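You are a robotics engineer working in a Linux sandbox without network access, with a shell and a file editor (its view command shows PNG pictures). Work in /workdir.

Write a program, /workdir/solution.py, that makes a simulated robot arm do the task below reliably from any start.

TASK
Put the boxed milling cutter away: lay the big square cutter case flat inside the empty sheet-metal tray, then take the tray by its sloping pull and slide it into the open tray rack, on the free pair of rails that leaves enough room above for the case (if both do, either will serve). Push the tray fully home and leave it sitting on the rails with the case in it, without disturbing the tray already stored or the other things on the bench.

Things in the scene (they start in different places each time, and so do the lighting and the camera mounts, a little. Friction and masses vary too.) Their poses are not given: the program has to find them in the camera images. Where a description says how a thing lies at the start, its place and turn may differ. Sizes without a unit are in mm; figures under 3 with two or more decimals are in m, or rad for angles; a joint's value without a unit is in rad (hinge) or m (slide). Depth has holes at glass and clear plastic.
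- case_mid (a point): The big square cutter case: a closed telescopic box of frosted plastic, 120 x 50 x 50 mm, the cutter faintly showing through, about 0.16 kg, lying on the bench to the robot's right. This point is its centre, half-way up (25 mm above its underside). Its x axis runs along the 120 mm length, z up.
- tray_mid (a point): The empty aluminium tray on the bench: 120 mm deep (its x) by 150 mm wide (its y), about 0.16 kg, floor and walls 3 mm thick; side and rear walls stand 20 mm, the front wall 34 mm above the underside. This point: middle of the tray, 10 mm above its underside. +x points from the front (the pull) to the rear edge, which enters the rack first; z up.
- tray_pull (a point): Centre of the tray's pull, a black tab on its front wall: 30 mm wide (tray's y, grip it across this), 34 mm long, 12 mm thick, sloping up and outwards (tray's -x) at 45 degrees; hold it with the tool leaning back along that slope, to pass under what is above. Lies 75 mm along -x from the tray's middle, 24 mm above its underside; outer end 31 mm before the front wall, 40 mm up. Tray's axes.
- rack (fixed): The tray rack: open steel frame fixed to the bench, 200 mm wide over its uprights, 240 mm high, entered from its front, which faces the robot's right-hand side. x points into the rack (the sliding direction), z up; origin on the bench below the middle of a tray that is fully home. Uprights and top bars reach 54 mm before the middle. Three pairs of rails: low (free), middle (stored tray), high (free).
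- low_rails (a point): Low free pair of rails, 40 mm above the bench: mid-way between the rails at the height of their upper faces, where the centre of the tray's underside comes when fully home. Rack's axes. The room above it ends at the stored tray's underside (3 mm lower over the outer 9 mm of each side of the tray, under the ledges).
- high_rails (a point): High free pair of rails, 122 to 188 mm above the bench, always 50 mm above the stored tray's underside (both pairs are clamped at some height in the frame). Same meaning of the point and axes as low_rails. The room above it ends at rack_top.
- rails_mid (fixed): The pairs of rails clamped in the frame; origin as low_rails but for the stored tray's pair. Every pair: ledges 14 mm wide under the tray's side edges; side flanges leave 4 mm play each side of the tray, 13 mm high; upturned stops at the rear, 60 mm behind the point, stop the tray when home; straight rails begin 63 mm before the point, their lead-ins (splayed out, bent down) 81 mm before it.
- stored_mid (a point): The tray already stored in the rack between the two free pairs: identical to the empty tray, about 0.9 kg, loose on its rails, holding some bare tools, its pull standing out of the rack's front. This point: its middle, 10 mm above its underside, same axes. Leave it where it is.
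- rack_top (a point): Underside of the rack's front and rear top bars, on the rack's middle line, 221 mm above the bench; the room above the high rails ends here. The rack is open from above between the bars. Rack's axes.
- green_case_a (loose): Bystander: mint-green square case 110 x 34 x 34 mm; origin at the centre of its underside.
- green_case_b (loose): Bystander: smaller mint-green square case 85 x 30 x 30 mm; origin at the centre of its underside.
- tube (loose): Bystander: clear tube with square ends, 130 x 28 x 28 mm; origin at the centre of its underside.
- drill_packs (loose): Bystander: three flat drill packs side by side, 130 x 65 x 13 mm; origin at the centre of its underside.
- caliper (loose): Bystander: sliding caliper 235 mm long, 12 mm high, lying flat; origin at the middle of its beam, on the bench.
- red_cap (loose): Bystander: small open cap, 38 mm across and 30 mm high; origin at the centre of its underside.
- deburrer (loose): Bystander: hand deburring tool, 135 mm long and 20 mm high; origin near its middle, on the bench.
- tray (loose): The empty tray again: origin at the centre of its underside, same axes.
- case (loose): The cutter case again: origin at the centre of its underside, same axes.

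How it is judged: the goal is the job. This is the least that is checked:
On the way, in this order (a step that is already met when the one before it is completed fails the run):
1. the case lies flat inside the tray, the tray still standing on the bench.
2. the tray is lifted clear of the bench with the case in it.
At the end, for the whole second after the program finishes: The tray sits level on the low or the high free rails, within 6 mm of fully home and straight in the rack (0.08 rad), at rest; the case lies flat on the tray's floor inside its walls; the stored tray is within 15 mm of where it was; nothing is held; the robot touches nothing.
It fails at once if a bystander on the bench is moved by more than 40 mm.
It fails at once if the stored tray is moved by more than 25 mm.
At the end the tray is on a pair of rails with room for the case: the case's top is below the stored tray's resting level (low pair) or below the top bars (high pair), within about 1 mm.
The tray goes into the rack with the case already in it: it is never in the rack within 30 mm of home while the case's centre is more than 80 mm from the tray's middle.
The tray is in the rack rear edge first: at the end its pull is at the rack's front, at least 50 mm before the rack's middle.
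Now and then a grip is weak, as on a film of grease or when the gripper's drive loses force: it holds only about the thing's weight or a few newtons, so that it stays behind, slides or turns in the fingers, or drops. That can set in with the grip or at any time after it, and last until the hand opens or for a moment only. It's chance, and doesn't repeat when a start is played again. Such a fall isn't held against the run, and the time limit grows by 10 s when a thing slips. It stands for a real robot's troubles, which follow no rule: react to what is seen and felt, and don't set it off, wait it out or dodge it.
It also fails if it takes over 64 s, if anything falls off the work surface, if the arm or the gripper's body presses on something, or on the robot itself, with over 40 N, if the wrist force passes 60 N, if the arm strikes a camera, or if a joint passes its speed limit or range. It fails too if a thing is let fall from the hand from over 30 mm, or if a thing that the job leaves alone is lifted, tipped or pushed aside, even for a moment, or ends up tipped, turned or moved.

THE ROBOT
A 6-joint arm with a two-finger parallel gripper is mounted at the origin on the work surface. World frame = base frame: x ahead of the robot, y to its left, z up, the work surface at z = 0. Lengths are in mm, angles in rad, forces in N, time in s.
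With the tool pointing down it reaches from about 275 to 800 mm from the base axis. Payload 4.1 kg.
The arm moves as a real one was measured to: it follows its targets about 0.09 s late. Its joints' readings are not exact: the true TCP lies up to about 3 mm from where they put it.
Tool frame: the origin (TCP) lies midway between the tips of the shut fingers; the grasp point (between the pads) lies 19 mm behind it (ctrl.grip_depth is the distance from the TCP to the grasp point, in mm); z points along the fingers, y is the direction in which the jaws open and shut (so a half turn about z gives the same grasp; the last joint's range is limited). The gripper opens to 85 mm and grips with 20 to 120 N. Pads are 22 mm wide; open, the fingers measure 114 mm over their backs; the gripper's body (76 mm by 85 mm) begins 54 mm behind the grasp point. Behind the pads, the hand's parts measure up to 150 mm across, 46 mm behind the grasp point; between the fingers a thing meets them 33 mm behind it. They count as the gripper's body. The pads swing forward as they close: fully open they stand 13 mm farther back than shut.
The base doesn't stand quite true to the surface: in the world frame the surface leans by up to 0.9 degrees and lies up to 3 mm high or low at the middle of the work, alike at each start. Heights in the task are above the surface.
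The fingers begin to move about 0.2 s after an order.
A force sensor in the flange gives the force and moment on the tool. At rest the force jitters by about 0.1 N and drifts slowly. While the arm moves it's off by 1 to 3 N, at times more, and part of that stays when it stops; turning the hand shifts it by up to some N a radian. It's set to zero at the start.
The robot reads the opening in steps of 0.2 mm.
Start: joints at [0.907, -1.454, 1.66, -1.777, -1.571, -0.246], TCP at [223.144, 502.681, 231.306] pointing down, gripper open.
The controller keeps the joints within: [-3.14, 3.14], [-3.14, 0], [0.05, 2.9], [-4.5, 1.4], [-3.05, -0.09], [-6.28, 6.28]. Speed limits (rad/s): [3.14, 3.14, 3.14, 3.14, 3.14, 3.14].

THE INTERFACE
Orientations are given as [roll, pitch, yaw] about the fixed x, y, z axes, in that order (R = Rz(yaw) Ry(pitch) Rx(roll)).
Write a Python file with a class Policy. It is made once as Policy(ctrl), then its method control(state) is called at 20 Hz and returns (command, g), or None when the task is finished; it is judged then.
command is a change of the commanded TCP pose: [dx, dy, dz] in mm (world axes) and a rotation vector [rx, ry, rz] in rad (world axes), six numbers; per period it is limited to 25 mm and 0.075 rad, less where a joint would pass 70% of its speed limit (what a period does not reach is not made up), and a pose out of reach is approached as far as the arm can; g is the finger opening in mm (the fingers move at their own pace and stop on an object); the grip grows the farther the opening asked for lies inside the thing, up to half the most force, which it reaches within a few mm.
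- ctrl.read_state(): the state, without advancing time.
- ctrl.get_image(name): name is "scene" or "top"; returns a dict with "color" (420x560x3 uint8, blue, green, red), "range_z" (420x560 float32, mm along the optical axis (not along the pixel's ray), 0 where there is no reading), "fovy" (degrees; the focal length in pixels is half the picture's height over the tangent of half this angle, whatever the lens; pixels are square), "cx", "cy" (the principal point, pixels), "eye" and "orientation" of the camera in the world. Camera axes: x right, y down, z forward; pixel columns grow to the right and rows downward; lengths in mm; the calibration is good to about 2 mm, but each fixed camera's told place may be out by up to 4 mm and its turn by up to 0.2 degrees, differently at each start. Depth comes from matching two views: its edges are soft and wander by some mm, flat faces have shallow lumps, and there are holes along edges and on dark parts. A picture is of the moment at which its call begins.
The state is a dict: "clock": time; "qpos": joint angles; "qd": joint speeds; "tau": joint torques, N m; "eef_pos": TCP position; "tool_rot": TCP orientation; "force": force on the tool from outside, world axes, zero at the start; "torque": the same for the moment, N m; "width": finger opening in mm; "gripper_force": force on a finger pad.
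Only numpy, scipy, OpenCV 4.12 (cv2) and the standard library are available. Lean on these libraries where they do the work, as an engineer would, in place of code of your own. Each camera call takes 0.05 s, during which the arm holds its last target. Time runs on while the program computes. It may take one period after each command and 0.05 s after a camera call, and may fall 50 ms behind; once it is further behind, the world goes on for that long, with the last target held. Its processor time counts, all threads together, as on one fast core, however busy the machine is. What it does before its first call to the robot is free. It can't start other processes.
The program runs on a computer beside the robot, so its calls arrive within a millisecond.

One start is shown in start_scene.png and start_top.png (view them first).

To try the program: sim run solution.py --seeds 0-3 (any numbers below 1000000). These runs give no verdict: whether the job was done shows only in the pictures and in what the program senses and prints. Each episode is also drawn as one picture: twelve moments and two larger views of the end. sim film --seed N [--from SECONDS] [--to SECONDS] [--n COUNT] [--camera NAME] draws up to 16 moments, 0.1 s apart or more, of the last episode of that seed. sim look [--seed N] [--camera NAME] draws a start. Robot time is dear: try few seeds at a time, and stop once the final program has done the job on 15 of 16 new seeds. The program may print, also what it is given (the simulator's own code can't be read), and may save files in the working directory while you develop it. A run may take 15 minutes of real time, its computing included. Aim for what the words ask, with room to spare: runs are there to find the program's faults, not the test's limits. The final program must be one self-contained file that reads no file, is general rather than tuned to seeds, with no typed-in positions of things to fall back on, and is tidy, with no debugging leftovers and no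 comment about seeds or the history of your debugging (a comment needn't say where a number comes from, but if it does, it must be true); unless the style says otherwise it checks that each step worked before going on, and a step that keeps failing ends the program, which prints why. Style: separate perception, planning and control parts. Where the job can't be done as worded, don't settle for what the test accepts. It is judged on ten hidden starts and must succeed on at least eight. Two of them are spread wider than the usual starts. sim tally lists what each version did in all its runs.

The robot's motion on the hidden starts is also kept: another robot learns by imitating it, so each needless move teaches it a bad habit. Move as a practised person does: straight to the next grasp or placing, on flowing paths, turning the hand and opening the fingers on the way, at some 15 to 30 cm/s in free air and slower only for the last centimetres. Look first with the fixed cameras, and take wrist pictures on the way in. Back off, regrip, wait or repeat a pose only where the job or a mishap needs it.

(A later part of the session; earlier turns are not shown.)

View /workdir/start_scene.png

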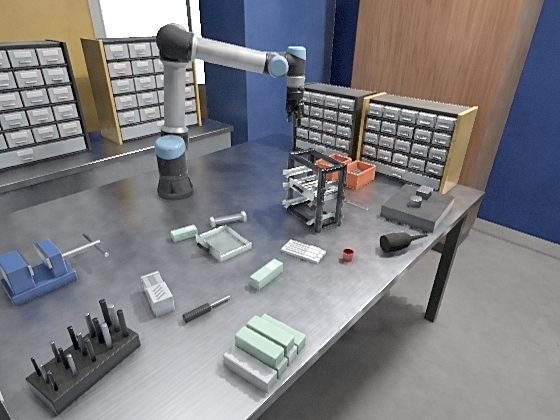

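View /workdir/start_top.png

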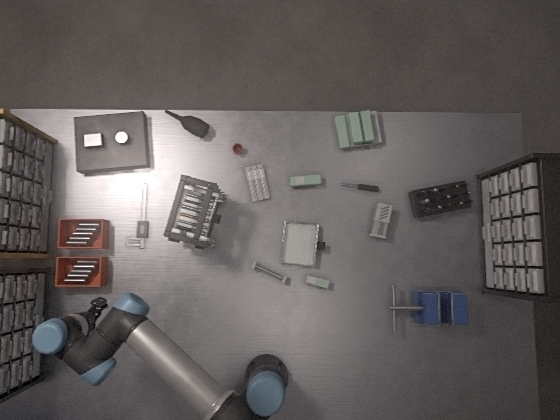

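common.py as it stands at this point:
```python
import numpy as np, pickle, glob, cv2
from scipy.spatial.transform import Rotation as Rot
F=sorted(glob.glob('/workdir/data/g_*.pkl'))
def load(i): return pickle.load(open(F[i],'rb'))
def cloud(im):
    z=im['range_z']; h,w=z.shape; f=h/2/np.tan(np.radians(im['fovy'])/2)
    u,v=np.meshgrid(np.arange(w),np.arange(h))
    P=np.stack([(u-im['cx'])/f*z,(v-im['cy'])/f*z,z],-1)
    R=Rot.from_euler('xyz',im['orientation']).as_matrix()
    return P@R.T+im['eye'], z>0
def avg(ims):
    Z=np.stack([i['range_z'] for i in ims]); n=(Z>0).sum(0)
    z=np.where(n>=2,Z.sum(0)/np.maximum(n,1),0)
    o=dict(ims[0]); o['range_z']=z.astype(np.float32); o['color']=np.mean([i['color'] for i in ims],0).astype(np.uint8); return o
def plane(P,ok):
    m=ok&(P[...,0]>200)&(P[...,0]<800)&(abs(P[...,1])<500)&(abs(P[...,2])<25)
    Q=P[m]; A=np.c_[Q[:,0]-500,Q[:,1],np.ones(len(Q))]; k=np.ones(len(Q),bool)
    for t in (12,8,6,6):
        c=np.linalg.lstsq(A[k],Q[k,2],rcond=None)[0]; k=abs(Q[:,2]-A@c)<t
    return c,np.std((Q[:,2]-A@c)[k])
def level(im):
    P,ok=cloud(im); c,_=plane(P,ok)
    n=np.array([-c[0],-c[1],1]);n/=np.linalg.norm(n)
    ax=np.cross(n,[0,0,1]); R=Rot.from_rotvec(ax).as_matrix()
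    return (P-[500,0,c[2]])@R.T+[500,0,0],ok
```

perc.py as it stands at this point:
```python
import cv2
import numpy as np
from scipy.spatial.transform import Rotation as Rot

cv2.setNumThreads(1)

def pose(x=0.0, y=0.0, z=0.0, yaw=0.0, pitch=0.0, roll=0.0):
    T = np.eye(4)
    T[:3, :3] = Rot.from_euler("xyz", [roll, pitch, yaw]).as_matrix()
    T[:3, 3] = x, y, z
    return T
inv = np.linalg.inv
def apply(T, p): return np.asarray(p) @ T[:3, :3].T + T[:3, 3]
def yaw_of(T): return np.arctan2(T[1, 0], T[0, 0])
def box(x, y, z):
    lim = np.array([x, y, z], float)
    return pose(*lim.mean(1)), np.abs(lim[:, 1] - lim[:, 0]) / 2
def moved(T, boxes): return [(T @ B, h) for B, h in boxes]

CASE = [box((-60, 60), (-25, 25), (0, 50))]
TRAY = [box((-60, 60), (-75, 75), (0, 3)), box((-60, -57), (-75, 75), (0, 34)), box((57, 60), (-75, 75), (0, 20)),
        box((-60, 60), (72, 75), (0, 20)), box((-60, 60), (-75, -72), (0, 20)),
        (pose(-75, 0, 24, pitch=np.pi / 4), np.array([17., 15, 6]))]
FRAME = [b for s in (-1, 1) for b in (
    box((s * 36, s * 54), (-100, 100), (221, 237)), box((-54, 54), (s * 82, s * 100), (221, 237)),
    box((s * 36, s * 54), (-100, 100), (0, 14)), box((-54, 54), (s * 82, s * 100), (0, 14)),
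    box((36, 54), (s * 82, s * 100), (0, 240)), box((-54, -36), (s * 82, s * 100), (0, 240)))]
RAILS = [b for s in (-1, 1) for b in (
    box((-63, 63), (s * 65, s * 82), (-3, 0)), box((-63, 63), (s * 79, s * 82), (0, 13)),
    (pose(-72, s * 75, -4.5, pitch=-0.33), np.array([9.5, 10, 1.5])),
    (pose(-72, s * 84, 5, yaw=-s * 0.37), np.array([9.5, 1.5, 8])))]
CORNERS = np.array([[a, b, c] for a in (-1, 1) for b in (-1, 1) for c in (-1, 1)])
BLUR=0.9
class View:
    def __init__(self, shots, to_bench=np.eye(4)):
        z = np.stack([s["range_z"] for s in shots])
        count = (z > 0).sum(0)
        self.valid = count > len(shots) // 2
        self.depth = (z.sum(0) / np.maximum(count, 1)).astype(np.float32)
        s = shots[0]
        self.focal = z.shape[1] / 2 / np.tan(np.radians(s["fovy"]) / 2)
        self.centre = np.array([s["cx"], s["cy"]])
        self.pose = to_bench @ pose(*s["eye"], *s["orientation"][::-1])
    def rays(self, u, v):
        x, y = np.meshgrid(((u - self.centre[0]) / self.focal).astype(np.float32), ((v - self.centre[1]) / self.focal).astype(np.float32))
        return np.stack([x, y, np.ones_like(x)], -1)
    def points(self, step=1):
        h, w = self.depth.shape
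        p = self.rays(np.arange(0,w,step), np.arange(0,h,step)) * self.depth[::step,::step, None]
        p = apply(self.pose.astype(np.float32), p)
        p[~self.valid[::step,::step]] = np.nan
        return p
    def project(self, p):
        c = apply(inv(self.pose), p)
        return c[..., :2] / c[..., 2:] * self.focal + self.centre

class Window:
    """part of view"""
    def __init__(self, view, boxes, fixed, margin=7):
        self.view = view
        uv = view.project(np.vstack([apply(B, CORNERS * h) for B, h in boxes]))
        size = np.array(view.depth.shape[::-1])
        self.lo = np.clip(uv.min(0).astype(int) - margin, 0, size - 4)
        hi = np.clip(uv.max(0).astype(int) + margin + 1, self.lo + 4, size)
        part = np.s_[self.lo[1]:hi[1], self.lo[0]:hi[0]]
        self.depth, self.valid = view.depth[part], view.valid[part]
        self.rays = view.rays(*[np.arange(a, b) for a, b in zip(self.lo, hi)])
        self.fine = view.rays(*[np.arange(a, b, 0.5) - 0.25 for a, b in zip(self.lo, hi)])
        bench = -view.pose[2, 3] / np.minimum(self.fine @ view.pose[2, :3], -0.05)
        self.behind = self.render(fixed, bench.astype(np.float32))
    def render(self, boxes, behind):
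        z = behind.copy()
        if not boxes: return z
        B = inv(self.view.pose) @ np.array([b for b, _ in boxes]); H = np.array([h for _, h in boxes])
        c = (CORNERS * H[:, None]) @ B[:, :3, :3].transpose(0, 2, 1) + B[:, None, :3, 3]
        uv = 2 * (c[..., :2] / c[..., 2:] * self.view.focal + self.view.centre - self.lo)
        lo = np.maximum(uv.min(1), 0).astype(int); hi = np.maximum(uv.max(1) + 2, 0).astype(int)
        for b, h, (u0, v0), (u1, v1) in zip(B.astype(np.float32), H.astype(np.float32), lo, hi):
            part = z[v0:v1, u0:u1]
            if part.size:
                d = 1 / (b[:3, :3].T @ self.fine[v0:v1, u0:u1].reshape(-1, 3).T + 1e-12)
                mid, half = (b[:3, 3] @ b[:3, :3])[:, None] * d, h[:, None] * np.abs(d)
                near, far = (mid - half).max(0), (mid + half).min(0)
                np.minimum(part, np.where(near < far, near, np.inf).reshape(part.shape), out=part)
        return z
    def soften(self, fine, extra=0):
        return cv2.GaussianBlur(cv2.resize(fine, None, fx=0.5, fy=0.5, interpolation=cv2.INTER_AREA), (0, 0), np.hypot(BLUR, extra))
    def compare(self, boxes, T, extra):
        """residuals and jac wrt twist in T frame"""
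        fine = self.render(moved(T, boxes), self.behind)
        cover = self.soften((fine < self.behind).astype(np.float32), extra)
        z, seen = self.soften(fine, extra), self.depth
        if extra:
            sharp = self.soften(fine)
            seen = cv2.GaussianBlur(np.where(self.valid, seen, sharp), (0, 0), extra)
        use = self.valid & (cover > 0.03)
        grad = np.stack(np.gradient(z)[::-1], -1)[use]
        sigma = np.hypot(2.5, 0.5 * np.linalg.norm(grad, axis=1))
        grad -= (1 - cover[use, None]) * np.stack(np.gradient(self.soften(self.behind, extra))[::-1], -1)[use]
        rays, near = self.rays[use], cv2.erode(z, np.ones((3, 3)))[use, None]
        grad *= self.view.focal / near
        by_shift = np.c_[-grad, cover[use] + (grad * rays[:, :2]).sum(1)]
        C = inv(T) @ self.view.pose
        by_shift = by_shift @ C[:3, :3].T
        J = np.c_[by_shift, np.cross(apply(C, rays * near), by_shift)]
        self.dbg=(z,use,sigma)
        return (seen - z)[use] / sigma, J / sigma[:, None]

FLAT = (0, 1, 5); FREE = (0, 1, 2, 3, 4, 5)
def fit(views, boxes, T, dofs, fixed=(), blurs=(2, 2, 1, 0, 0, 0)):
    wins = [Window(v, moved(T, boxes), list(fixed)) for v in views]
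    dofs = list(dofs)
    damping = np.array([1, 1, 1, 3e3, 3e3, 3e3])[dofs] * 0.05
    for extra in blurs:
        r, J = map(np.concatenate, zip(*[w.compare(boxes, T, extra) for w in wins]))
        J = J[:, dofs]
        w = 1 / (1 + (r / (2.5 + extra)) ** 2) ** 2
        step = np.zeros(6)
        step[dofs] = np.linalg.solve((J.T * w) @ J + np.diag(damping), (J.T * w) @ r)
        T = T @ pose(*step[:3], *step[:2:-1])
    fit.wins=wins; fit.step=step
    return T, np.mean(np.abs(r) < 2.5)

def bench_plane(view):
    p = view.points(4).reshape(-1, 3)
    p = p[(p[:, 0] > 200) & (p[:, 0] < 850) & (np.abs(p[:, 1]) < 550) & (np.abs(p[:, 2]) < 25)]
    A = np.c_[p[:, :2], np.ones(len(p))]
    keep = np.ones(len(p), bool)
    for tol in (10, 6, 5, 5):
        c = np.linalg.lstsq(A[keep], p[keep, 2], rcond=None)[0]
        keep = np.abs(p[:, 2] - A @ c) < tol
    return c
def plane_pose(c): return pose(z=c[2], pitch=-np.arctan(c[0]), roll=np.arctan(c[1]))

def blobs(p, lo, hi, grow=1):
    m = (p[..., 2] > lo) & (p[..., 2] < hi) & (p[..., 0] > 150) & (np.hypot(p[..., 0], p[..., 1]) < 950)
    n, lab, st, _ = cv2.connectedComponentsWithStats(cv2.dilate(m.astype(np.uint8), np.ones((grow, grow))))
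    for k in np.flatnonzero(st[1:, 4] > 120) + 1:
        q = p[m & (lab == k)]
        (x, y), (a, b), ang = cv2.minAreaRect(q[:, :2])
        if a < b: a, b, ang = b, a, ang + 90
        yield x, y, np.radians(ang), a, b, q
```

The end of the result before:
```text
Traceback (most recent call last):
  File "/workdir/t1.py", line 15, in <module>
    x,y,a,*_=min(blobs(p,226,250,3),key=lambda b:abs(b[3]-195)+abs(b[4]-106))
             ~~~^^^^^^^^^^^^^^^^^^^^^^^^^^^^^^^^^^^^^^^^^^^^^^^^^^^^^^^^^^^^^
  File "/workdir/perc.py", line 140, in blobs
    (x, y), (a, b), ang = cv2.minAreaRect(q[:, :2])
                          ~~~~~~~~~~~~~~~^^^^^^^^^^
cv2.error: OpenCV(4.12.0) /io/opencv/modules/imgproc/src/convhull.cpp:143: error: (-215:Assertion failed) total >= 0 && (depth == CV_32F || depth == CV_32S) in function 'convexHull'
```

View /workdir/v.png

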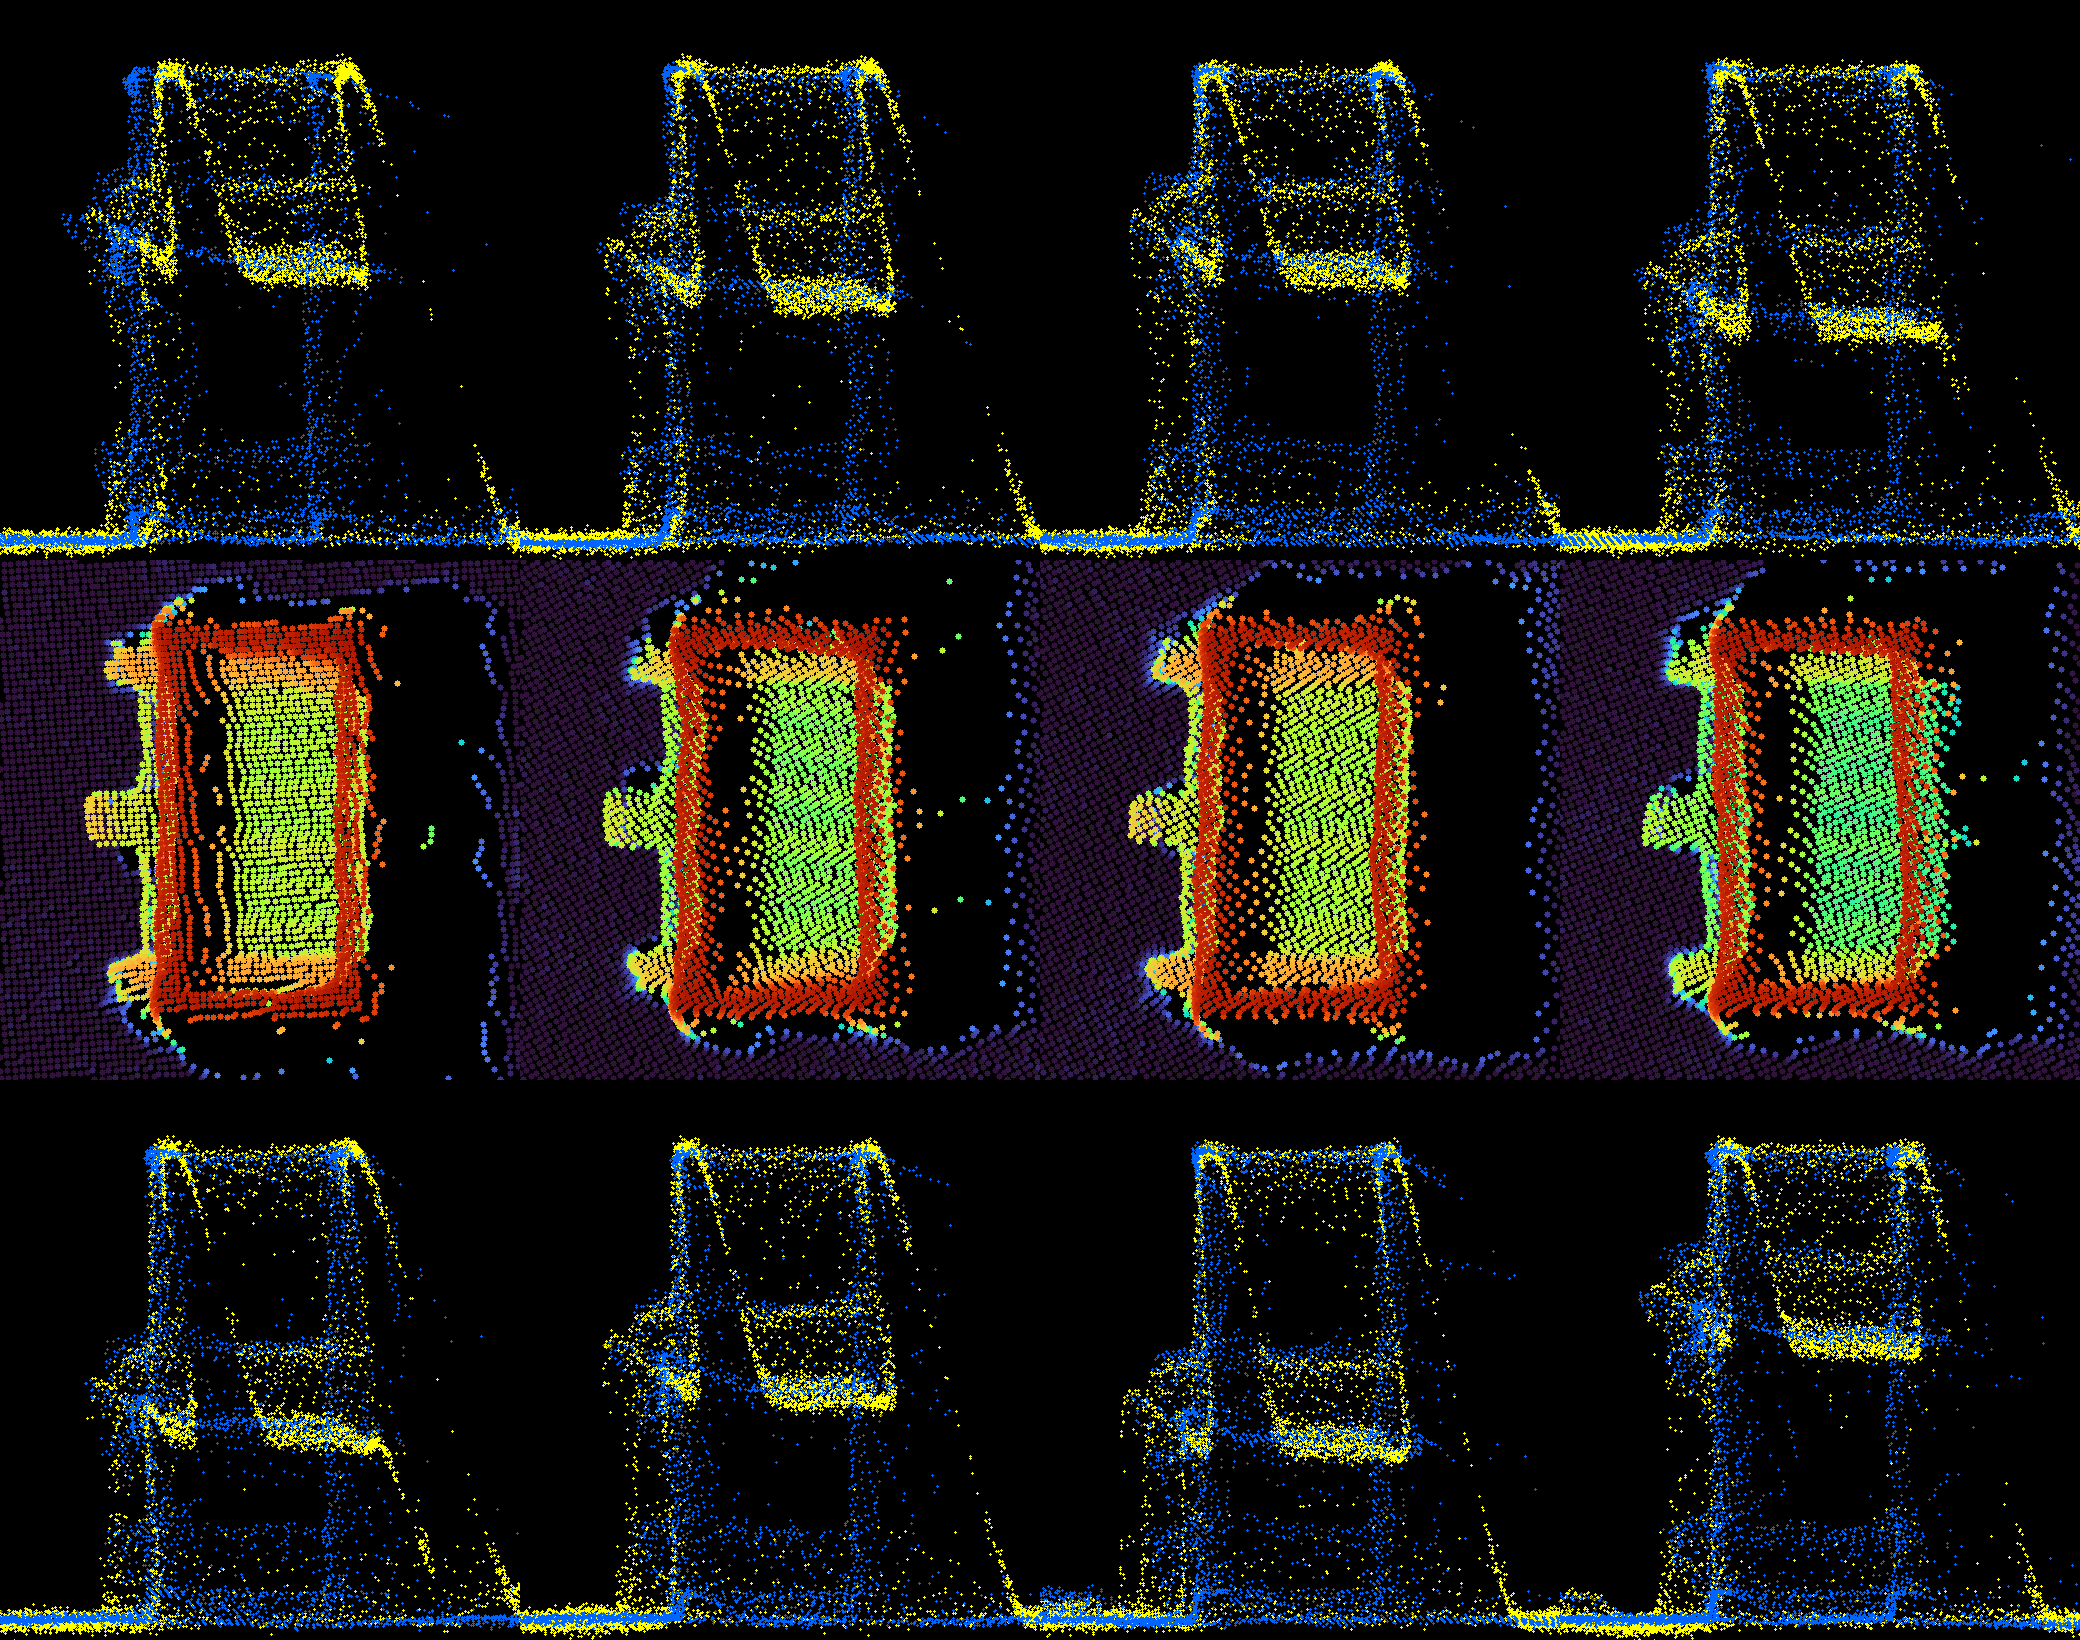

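```bash
cd /workdir; sed -i 's/cv2.minAreaRect(q\[:, :2\])/cv2.minAreaRect(q[:, :2].astype(np.float32))/' perc.py; OMP_NUM_THREADS=1 python3 t1.py
```

```text
0 [  5.1  -8.4  -2.2   6.7 -10.6  -0.9   0.1  -0.   -0.   -9.2  -9.8  -5.3] [97.5 97.5 84.  93.3] 135 0.05 0.11
1 [-5.5 -3.4 -0.5 -4.  -1.9 -0.4  0.   0.6 -0.  -9.2 -8.9 -5.9] [95.6 99.  84.9 95. ] 120 0.06 0.12
2 [ 1.8 -1.9  3.1 -1.8  1.1  0.2  0.6  0.8 -0.7 -9.2 -8.4 -5. ] [92.5 98.1 83.6 93.7] 133 0.05 0.12
3 [ 0.8 -4.3 -1.1 -2.  -1.5 -0.2  0.3  0.5  0.1 -7.9 -8.6 -5.4] [ 97.6 100.   85.3  93.7] 107 0.05 0.15
4 [ -6.    0.6   1.   -3.6  -0.3  -0.6   0.2   1.6  -0.4  -9.9 -10.1  -5.6] [98.9 97.1 87.5 95.4] 94 0.05 0.12
5 [-0.9  0.5  0.1 -1.5  2.1 -0.2  0.   0.2 -0.5 -8.2 -9.2 -4.8] [97.7 98.3 84.3 95. ] 111 0.05 0.11
6 [  0.1   1.2  -0.7   2.    1.8  -0.1   0.2  -0.4  -0.1 -11.6  -9.8  -5.4] [96.9 96.9 85.4 96.2] 88 0.05 0.12
7 [-7.8  0.5 -1.5 -7.9  0.8 -0.3  1.   0.9  0.9 -8.1 -9.8 -4.9] [98.1 97.7 83.3 94. ] 138 0.05 0.12
8 [-1.7  1.1 -1.   0.9  1.7 -0.1  0.1  0.7  0.1 -7.8 -8.2 -5.5] [95.8 97.5 85.5 92.6] 80 0.05 0.12
9 [ 4.8 -0.4 -1.   5.4 -0.3 -0.4 -0.9  0.4  0.3 -8.6 -8.4 -5.4] [92.1 99.7 84.5 94. ] 109 0.05 0.12
10 [ 3.3  3.1 -2.5  1.9  1.9  0.4 -0.3  1.1 -0.6 -9.4 -9.8 -5.2] [94.  96.  84.4 95.1] 126 0.05 0.12
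11 [  2.8  -4.   -1.4   3.4  -3.6  -0.3   0.6   0.3   0.4  -9.5 -10.   -5.5] [92.3 97.6 85.6 96.2] 86 0.05 0.12
12 [ 2.3 -3.8  1.3  0.4 -2.3 -0.1  0.  -0.2 -0.5 -8.5 -7.8 -5.4] [95.7 97.8 80.9 95.3] 123 0.05 0.12
13 [ -2.5  -1.9  -2.9  -3.3  -2.6  -0.3   0.    0.2   0.5 -10.5  -9.1  -5.1] [92.8 97.3 82.4 95.3] 121 0.05 0.12
14 [-0.6  0.9  0.9 -0.1 -0.4  0.1  0.2  1.2 -0.2 -7.5 -9.4 -4.6] [94.5 96.1 83.4 93.3] 131 0.05 0.12
15 [ 2.  -3.4 -2.   3.2 -3.5 -0.4  1.2 -0.1 -0.6 -8.4 -8.1 -4.7] [96.7 97.4 79.9 94.9] 127 0.05 0.12
16 [ 5.4  7.1 -0.9  5.2  6.5 -0.5  0.3  0.8  0.1 -7.8 -8.6 -4.9] [100.   98.6  84.1  92. ] 124 0.05 0.19
17 [ 8.5 -8.6 -2.5  8.3 -8.4 -0.3 -0.6  0.2  0.  -9.6 -8.9 -4.8] [94.4 98.7 82.7 95.2] 108 0.07 0.15
18 [ 2.3 -1.8 -1.4  3.5 -0.9 -0.3 -0.3 -0.7  0.  -8.9 -9.3 -6.1] [98.5 98.3 83.5 94.4] 143 0.05 0.13
19 [-5.8 -2.6 -1.1 -6.6 -3.1 -0.1  1.3 -1.4  0.9 -9.1 -8.9 -4.9] [98.1 98.5 82.7 94.7] 132 0.05 0.12
20 [ 2.5 -0.2 -2.4  4.1  0.   0.1 -0.4  0.1 -1.1 -8.7 -8.2 -5.8] [99.1 99.1 84.8 93.2] 86 0.05 0.12
21 [-4.  -6.5 -1.2 -2.4 -6.  -0.5  1.8 -0.2  0.6 -7.3 -8.7 -5.4] [95.6 98.9 84.1 95. ] 108 0.05 0.21
22 [-3.8  3.6 -1.7 -4.1  5.5 -0.2  0.2  0.8 -0.2 -7.3 -8.5 -4.9] [95.6 97.6 82.1 93.4] 135 0.05 0.12
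23 [-0.5  4.5 -2.2 -1.5  4.5  0.1  0.1  1.3  0.7 -8.2 -9.3 -5.2] [97.7 97.  87.  93.8] 94 0.05 0.12
[ 0.1 -1.2 -1.   0.3 -0.8 -0.2  0.2  0.4 -0.  -8.8 -9.  -5.2] [4.1 3.8 1.4 4.1 3.9 0.3 0.6 0.7 0.5 1.  0.6 0.4]
[-0.1 -0.4] [1.6 1.2]
```

View /workdir/v.png

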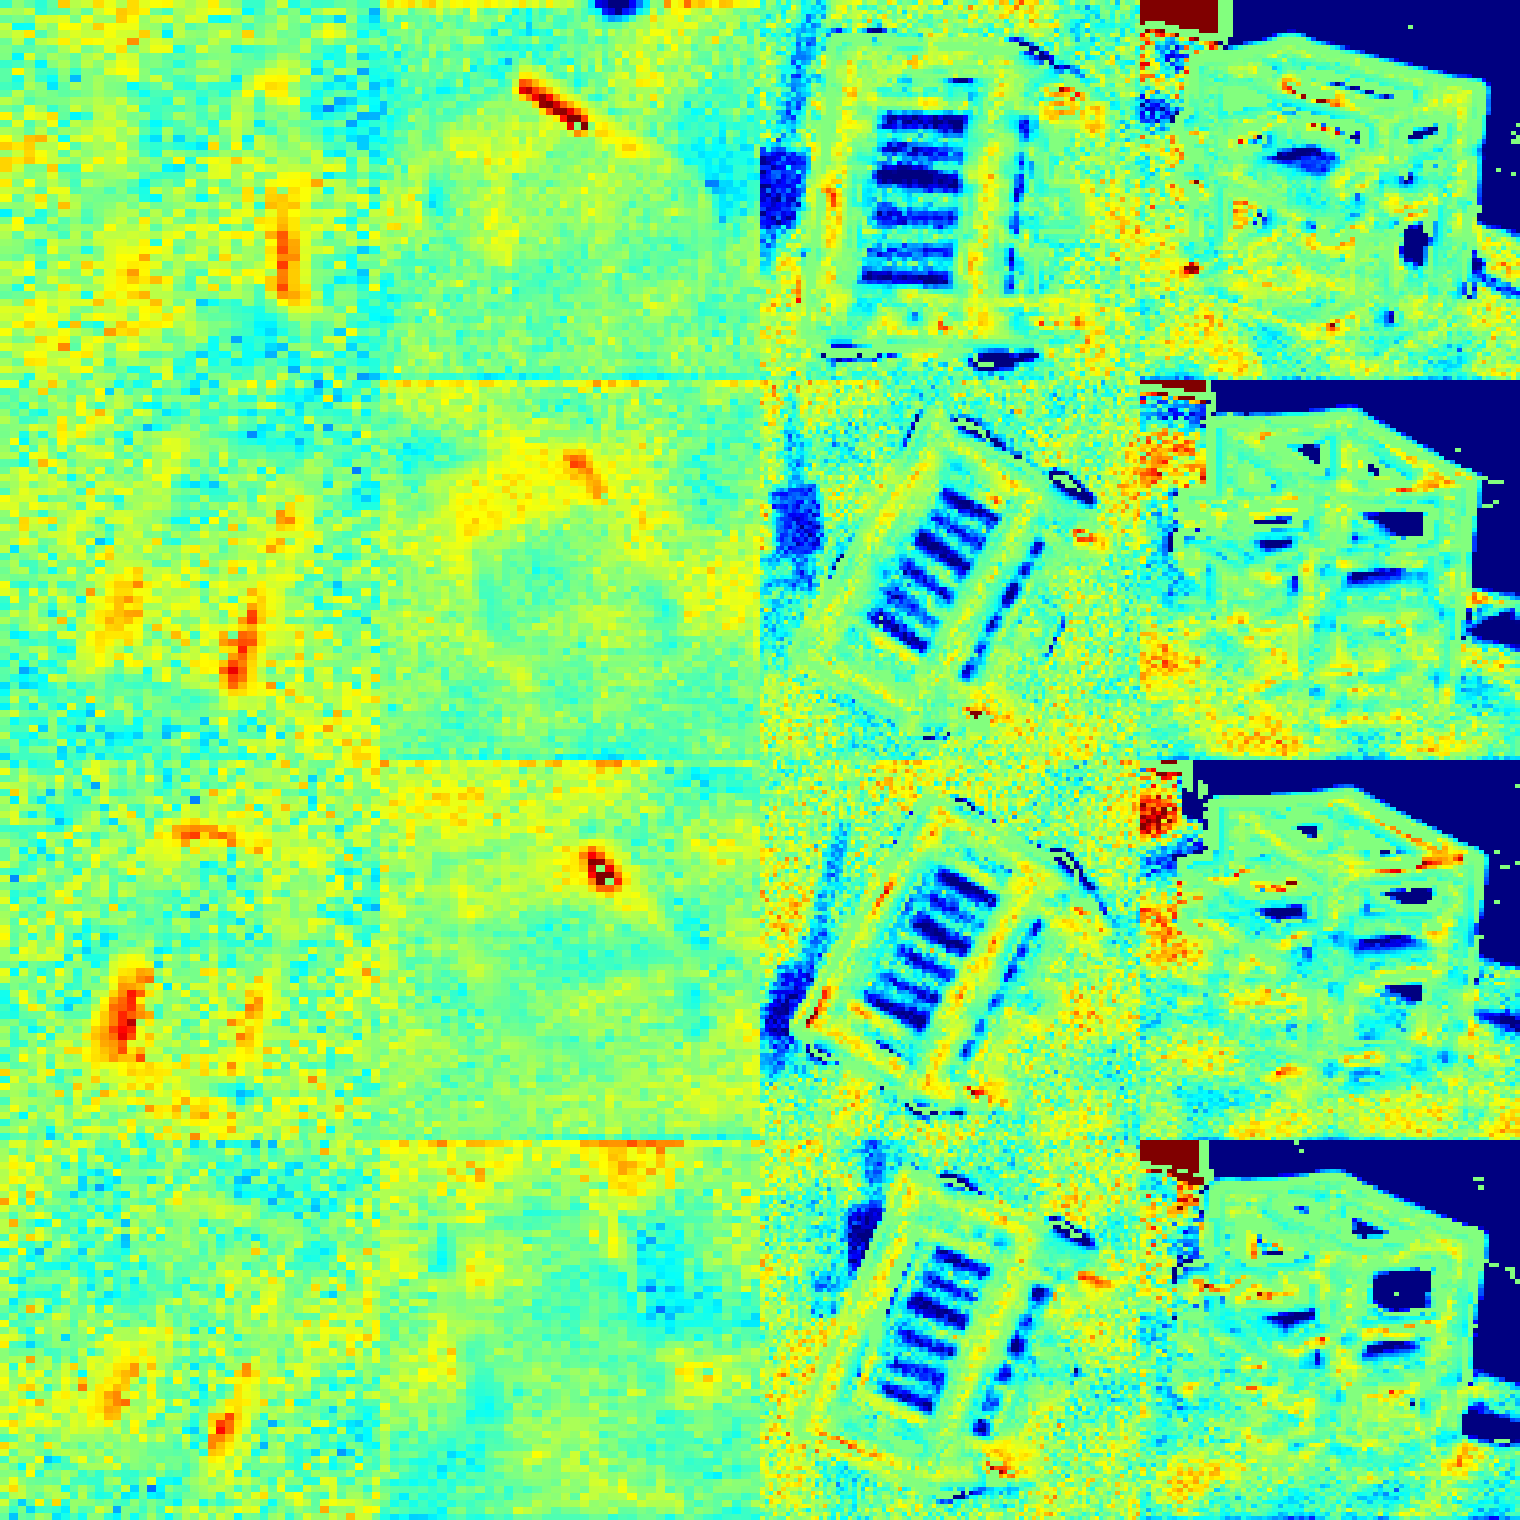

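```bash
cd /workdir; cat >> perc.py <<'E'

CELL=4.0; X0,Y0,NX,NY=200.,-600.,180,290
def tray_template(yaw):
    g=(np.arange(61)-30)*CELL
    x,y=np.meshgrid(g,g,indexing='ij'); c,s=np.cos(yaw),np.sin(yaw)
    x,y=c*x+s*y,c*y-s*x
    d=np.maximum(abs(x)-58.5,abs(y)-73.5)
    pull=(abs(x+76)<14)&(abs(y)<14)
    wall=(abs(d)<3.5)|pull
    clear=(abs(d)>7)&(d<14)&(d>-22)&~((x<-55)&(abs(y)<22))
    return (wall/wall.sum()-clear/clear.sum()).astype(np.float32)
def tray_candidates(clouds,yaws):
    grid=np.zeros((NX,NY),np.float32)
    for p in clouds:
        p=p[(p[...,2]>8)&(p[...,2]<42)]
        H=np.histogram2d(p[:,0],p[:,1],(NX,NY),((X0,X0+NX*CELL),(Y0,Y0+NY*CELL)))[0]
        grid+=(H>0)/2
    grid=cv2.GaussianBlur(grid,(0,0),0.7)
    out=[]
    for a in yaws:
        _,s,_,(j,i)=cv2.minMaxLoc(cv2.filter2D(grid,-1,tray_template(a),borderType=cv2.BORDER_CONSTANT))
        out.append((s,X0+(i+.5)*CELL,Y0+(j+.5)*CELL,a))
    return sorted(out,reverse=True)
E
cat > t2.py <<'E'
from common import load,F
import perc,time,sys
from perc import *
np.set_printoptions(precision=1,suppress=True,linewidth=190)
def rel(A,B):
    d=B[:3,3]-A[:3,3]; return np.array([d[0],d[1],np.degrees(yaw_of(inv(A)@B))])
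def xy(T): return np.array([T[0,3],T[1,3],np.degrees(yaw_of(T))])
out=[]
for i in range(len(F)):
    d=load(i); V=[View(d[n]) for n in('top','scene')]
    for v in V: v.pose=inv(plane_pose(bench_plane(v)))@v.pose
    p=V[0].points()
    x,y,a,*_=min(blobs(p,226,250,3),key=lambda b:abs(b[3]-195)+abs(b[4]-106))
    a=(a+np.pi/2)%np.pi; R0=pose(x,y,0,a)
    q=apply(inv(R0),p.reshape(-1,3)); q=q[(abs(q[:,0]-15)<20)&(abs(q[:,1])<50)&(q[:,2]<170)]
    h=np.median(q[:,2])-9
    bs=sorted(blobs(p,40,65),key=lambda b:abs(b[3]-120)+abs(b[4]-50));x,y,a,*_=bs[0]; C0=pose(x,y,0,(a+np.pi/2)%np.pi-np.pi/2)
    up=RAILS+TRAY+moved(pose(z=50),RAILS); low=FRAME+moved(pose(z=40),RAILS)
    Rs=[fit([v],low+moved(pose(z=h),up),R0,FLAT)[0] for v in V]
    V[1].pose[:3,3]+=Rs[0][:3,3]-Rs[1][:3,3]
    t=time.process_time()
    c=tray_candidates([v.points() for v in V],np.radians(np.arange(0,360,5)))
    t=time.process_time()-t
    other=[k for k in c if np.hypot(k[1]-c[0][1],k[2]-c[0][2])>30 or np.cos(k[3]-c[0][3])<0.8]
    T0=pose(c[0][1],c[0][2],0,c[0][3])
    Ts=[fit([v],TRAY,T0,FLAT,blurs=(1,1,0,0,0))[0] for v in V]
    T=Ts[1]; TR=inv(Rs[0])@T
    rear=apply(TR,[[60,75,0],[60,-75,0]])[:,0].max()
    P=p.reshape(-1,3); P=P[P[:,2]>18]
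    q=apply(inv(T),P); q=q[(abs(q[:,1])<45)&(q[:,0]<-70)&~((abs(q[:,1])<21)&(q[:,0]>-97))]; g1=q[:,0].max()
    q=apply(inv(C0),P); q=q[(abs(q[:,0])<25)&(abs(q[:,1])>35)]; g2=abs(q[:,1]).min()
    out.append(rel(Ts[0],Ts[1]))
    print(i,'%.2f %.2f t%.2f'%(c[0][0],other[0][0],t),out[-1],'tray',xy(T),'inrack',xy(TR),'rear %.0f pullgap %.0f casegap %.0f h %.0f'%(rear,g1,g2,h),xy(C0),[(round(b[3]),round(b[4])) for b in bs[:2]])
print(np.mean(out,0),np.std(out,0))
E
OMP_NUM_THREADS=1 python3 t2.py
python3 - <<'E'
import numpy as np
def fk(q):
    T=np.eye(4);O=[]
    for t,d,a,al in zip(q,[162.5,0,0,133.3,99.7,99.6],[0,-425,-392.2,0,0,0],[np.pi/2,0,0,np.pi/2,-np.pi/2,0]):
        c,s,ca,sa=np.cos(t),np.sin(t),np.cos(al),np.sin(al)
        T=T@np.array([[c,-s*ca,s*sa,a*c],[s,c*ca,-c*sa,a*s],[0,sa,ca,d],[0,0,0,1]]);print(T[:3,3].round(1))
    print(T.round(3))
fk([ 0.9069+np.pi, -1.4535  ,  1.659996, -1.777284, -1.570812, -0.246108])
E
```

```text
0 0.49 0.38 t1.00 [-1.4  0.8 -1. ] tray [574.1  23.4  68.2] inrack [-286.1 -120.2  -17.1] rear -207 pullgap -237 casegap 173 h 126 [ 538.5 -234.7   -0.2] [(117, 46), (124, 64)]
1 0.57 0.41 t0.98 [ 0.8 -2.3  0. ] tray [ 590.9 -173.9   59.4] inrack [-376.8 -329.    -1. ] rear -316 pullgap -206 casegap 142 h 111 [ 524.2 -396.3  -14.9] [(119, 47), (91, 58)]
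2 0.54 0.40 t0.99 [ 4.2  0.1 -0.3] tray [636.4 -90.3  60.5] inrack [-292.1 -271.6   -1.3] rear -230 pullgap -335 casegap 382 h 124 [ 433.1 -396.5  -18.7] [(115, 50), (99, 57)]
3 0.50 0.35 t1.06 [ 1.8 -1.2  0.3] tray [ 528.7 -159.4   52. ] inrack [-449.2 -246.7  -15.3] rear -372 pullgap -164 casegap 105 h 98 [ 428.7 -327.6  -24.3] [(117, 49), (92, 54)]
4 0.50 0.36 t1.11 [-2.7  2.4 -1.2] tray [530.  -51.9  79. ] inrack [-344.2 -111.6   16.1] rear -266 pullgap -84 casegap 156 h 85 [ 528.7 -270.4  -19.4] [(118, 48), (121, 67)]
5 0.52 0.37 t0.98 [1.3 0.5 0.6] tray [592.1 -68.9 101.8] inrack [-308.3 -222.5   26.5] rear -221 pullgap -272 casegap 258 h 102 [ 403.5 -396.3  -19.2] [(120, 51), (94, 53)]
6 0.46 0.31 t1.00 [ 1.  -0.1  0.4] tray [463.2   8.6  81.5] inrack [-175.9   19.3   17.1] rear -97 pullgap -128 casegap 138 h 79 [ 522.4 -397.    13.7] [(116, 49), (98, 55)]
7 0.48 0.34 t0.97 [-0.2 -0.6  1.4] tray [505.7 -61.5  78.4] inrack [-281.8   23.8   -1.7] rear -220 pullgap -220 casegap 161 h 129 [ 482.7 -313.4    7.8] [(113, 50), (123, 68)]
8 0.50 0.36 t0.96 [-1.3  2.  -0.9] tray [ 458.1 -116.7   51.4] inrack [-377.1   62.1  -14.5] rear -300 pullgap -84 casegap 642 h 71 [ 582.3 -286.7   26.3] [(118, 49), (106, 53)]
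9 0.53 0.39 t0.98 [-0.6 -0.7 -0.7] tray [ 484.9 -137.1   61.7] inrack [-346.6  -91.8  -18.6] rear -266 pullgap -146 casegap 108 h 100 [ 373.6 -296.2    1.8] [(116, 45), (109, 49)]
10 0.47 0.34 t1.30 [ 0.7 -2.4 -0.7] tray [438.1   6.6 103.8] inrack [-301.6  -13.    40.1] rear -207 pullgap -223 casegap 134 h 117 [ 445.7 -258.2   25.4] [(119, 50), (124, 71)]
11 0.46 0.31 t1.11 [-0.6  0.   0.1] tray [431.6 -26.7  84.5] inrack [-275.1 -152.5   23.7] rear -190 pullgap -94 casegap 346 h 77 [ 472.9 -425.7  -13.8] [(119, 51), (106, 41)]
12 0.53 0.38 t0.98 [ 0.8 -1.7  0.1] tray [ 583.  -137.2   66. ] inrack [-225.8 -268.4    1.2] rear -164 pullgap -184 casegap 122 h 114 [ 480.7 -327.6  -17.9] [(118, 50), (109, 55)]
13 0.42 0.30 t0.97 [1.5 1.3 0.2] tray [487.   19.9  62.8] inrack [-147.    17.2   -4.1] rear -82 pullgap -482 casegap 96 h 112 [ 541.9 -429.4   -2.6] [(113, 47), (95, 57)]
14 0.51 0.39 t1.13 [-0.3  0.7 -0.6] tray [ 643.8 -152.3   76.5] inrack [-376.9 -138.4   -5.5] rear -310 pullgap -365 casegap 248 h 122 [ 396.3 -210.2   -6.6] [(119, 45), (99, 54)]
15 0.48 0.34 t1.11 [0.7 0.9 1. ] tray [442.1  -3.8  71.5] inrack [-207.8  -61.4   10.2] rear -135 pullgap -118 casegap 154 h 118 [ 559.1 -221.6   31.6] [(117, 51), (93, 53)]
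16 0.47 0.32 t0.98 [ 2.  -2.2  1. ] tray [532.7 -25.   64.2] inrack [-260.    78.5  -13.1] rear -185 pullgap -242 casegap 188 h 115 [ 403.7 -288.1    3.9] [(117, 49), (118, 60)]
17 0.48 0.33 t0.98 [-0.4  1.1 -0.4] tray [451.8 -73.6  53. ] inrack [-206.9  -61.9  -16.6] rear -128 pullgap -128 casegap 363 h 99 [ 504.5 -429.7  -26.2] [(119, 51), (97, 54)]
18 0.46 0.32 t1.05 [ 0.8 -0.7 -0.5] tray [458.1 -47.1  75.9] inrack [-273.5  113.1    6.7] rear -205 pullgap -303 casegap 231 h 134 [ 484.4 -363.8    7.3] [(118, 50), (106, 34)]
19 0.52 0.39 t1.08 [ 0.1 -0.9 -0.7] tray [ 589.8 -113.8   56.2] inrack [-253.6 -130.9   -5.2] rear -187 pullgap -414 casegap 146 h 123 [ 567.9 -374.9   20.7] [(116, 48), (98, 60)]
20 0.50 0.35 t0.97 [-0.8  0.7  0. ] tray [ 551.1 -179.9   63.1] inrack [-468.7 -188.5  -10.6] rear -396 pullgap -166 casegap 102 h 77 [ 466.4 -353.1  -24.9] [(120, 50), (118, 57)]
21 0.54 0.40 t0.96 [-1.8 -2.4 -0.6] tray [ 504.5 -135.6   75. ] inrack [-411.6 -123.3   12.7] rear -337 pullgap -240 casegap 380 h 99 [ 373.7 -379.4   -9.1] [(118, 47), (127, 20)]
22 0.48 0.33 t1.32 [ 1.  -1.5 -1.1] tray [509.1 -88.3  79.7] inrack [-285.5  -68.5    2.8] rear -222 pullgap -268 casegap 246 h 126 [ 381.7 -374.2    0.6] [(120, 52), (102, 35)]
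23 0.48 0.34 t1.28 [ 2.  -0.9  0.5] tray [ 532.3 -120.6   67.7] inrack [-406.2  -60.6    5.2] rear -340 pullgap -218 casegap 120 h 85 [ 392.8 -354.5    5.6] [(120, 50), (129, 67)]
[ 0.4 -0.3 -0.1] [1.5 1.4 0.7]
[  0.    0.  162.5]
[ 30.6  39.2 584.6]
[267.2 341.5 504.2]
[162.2 423.6 504.2]
[223.6 502.2 504.2]
[223.6 502.2 404.6]
[[ 9.14000e-01 -4.06000e-01  0.00000e+00  2.23631e+02]
 [-4.06000e-01 -9.14000e-01 -0.00000e+00  5.02166e+02]
 [ 0.00000e+00  0.00000e+00 -1.00000e+00  4.04565e+02]
 [ 0.00000e+00  0.00000e+00  0.00000e+00  1.00000e+00]]
```

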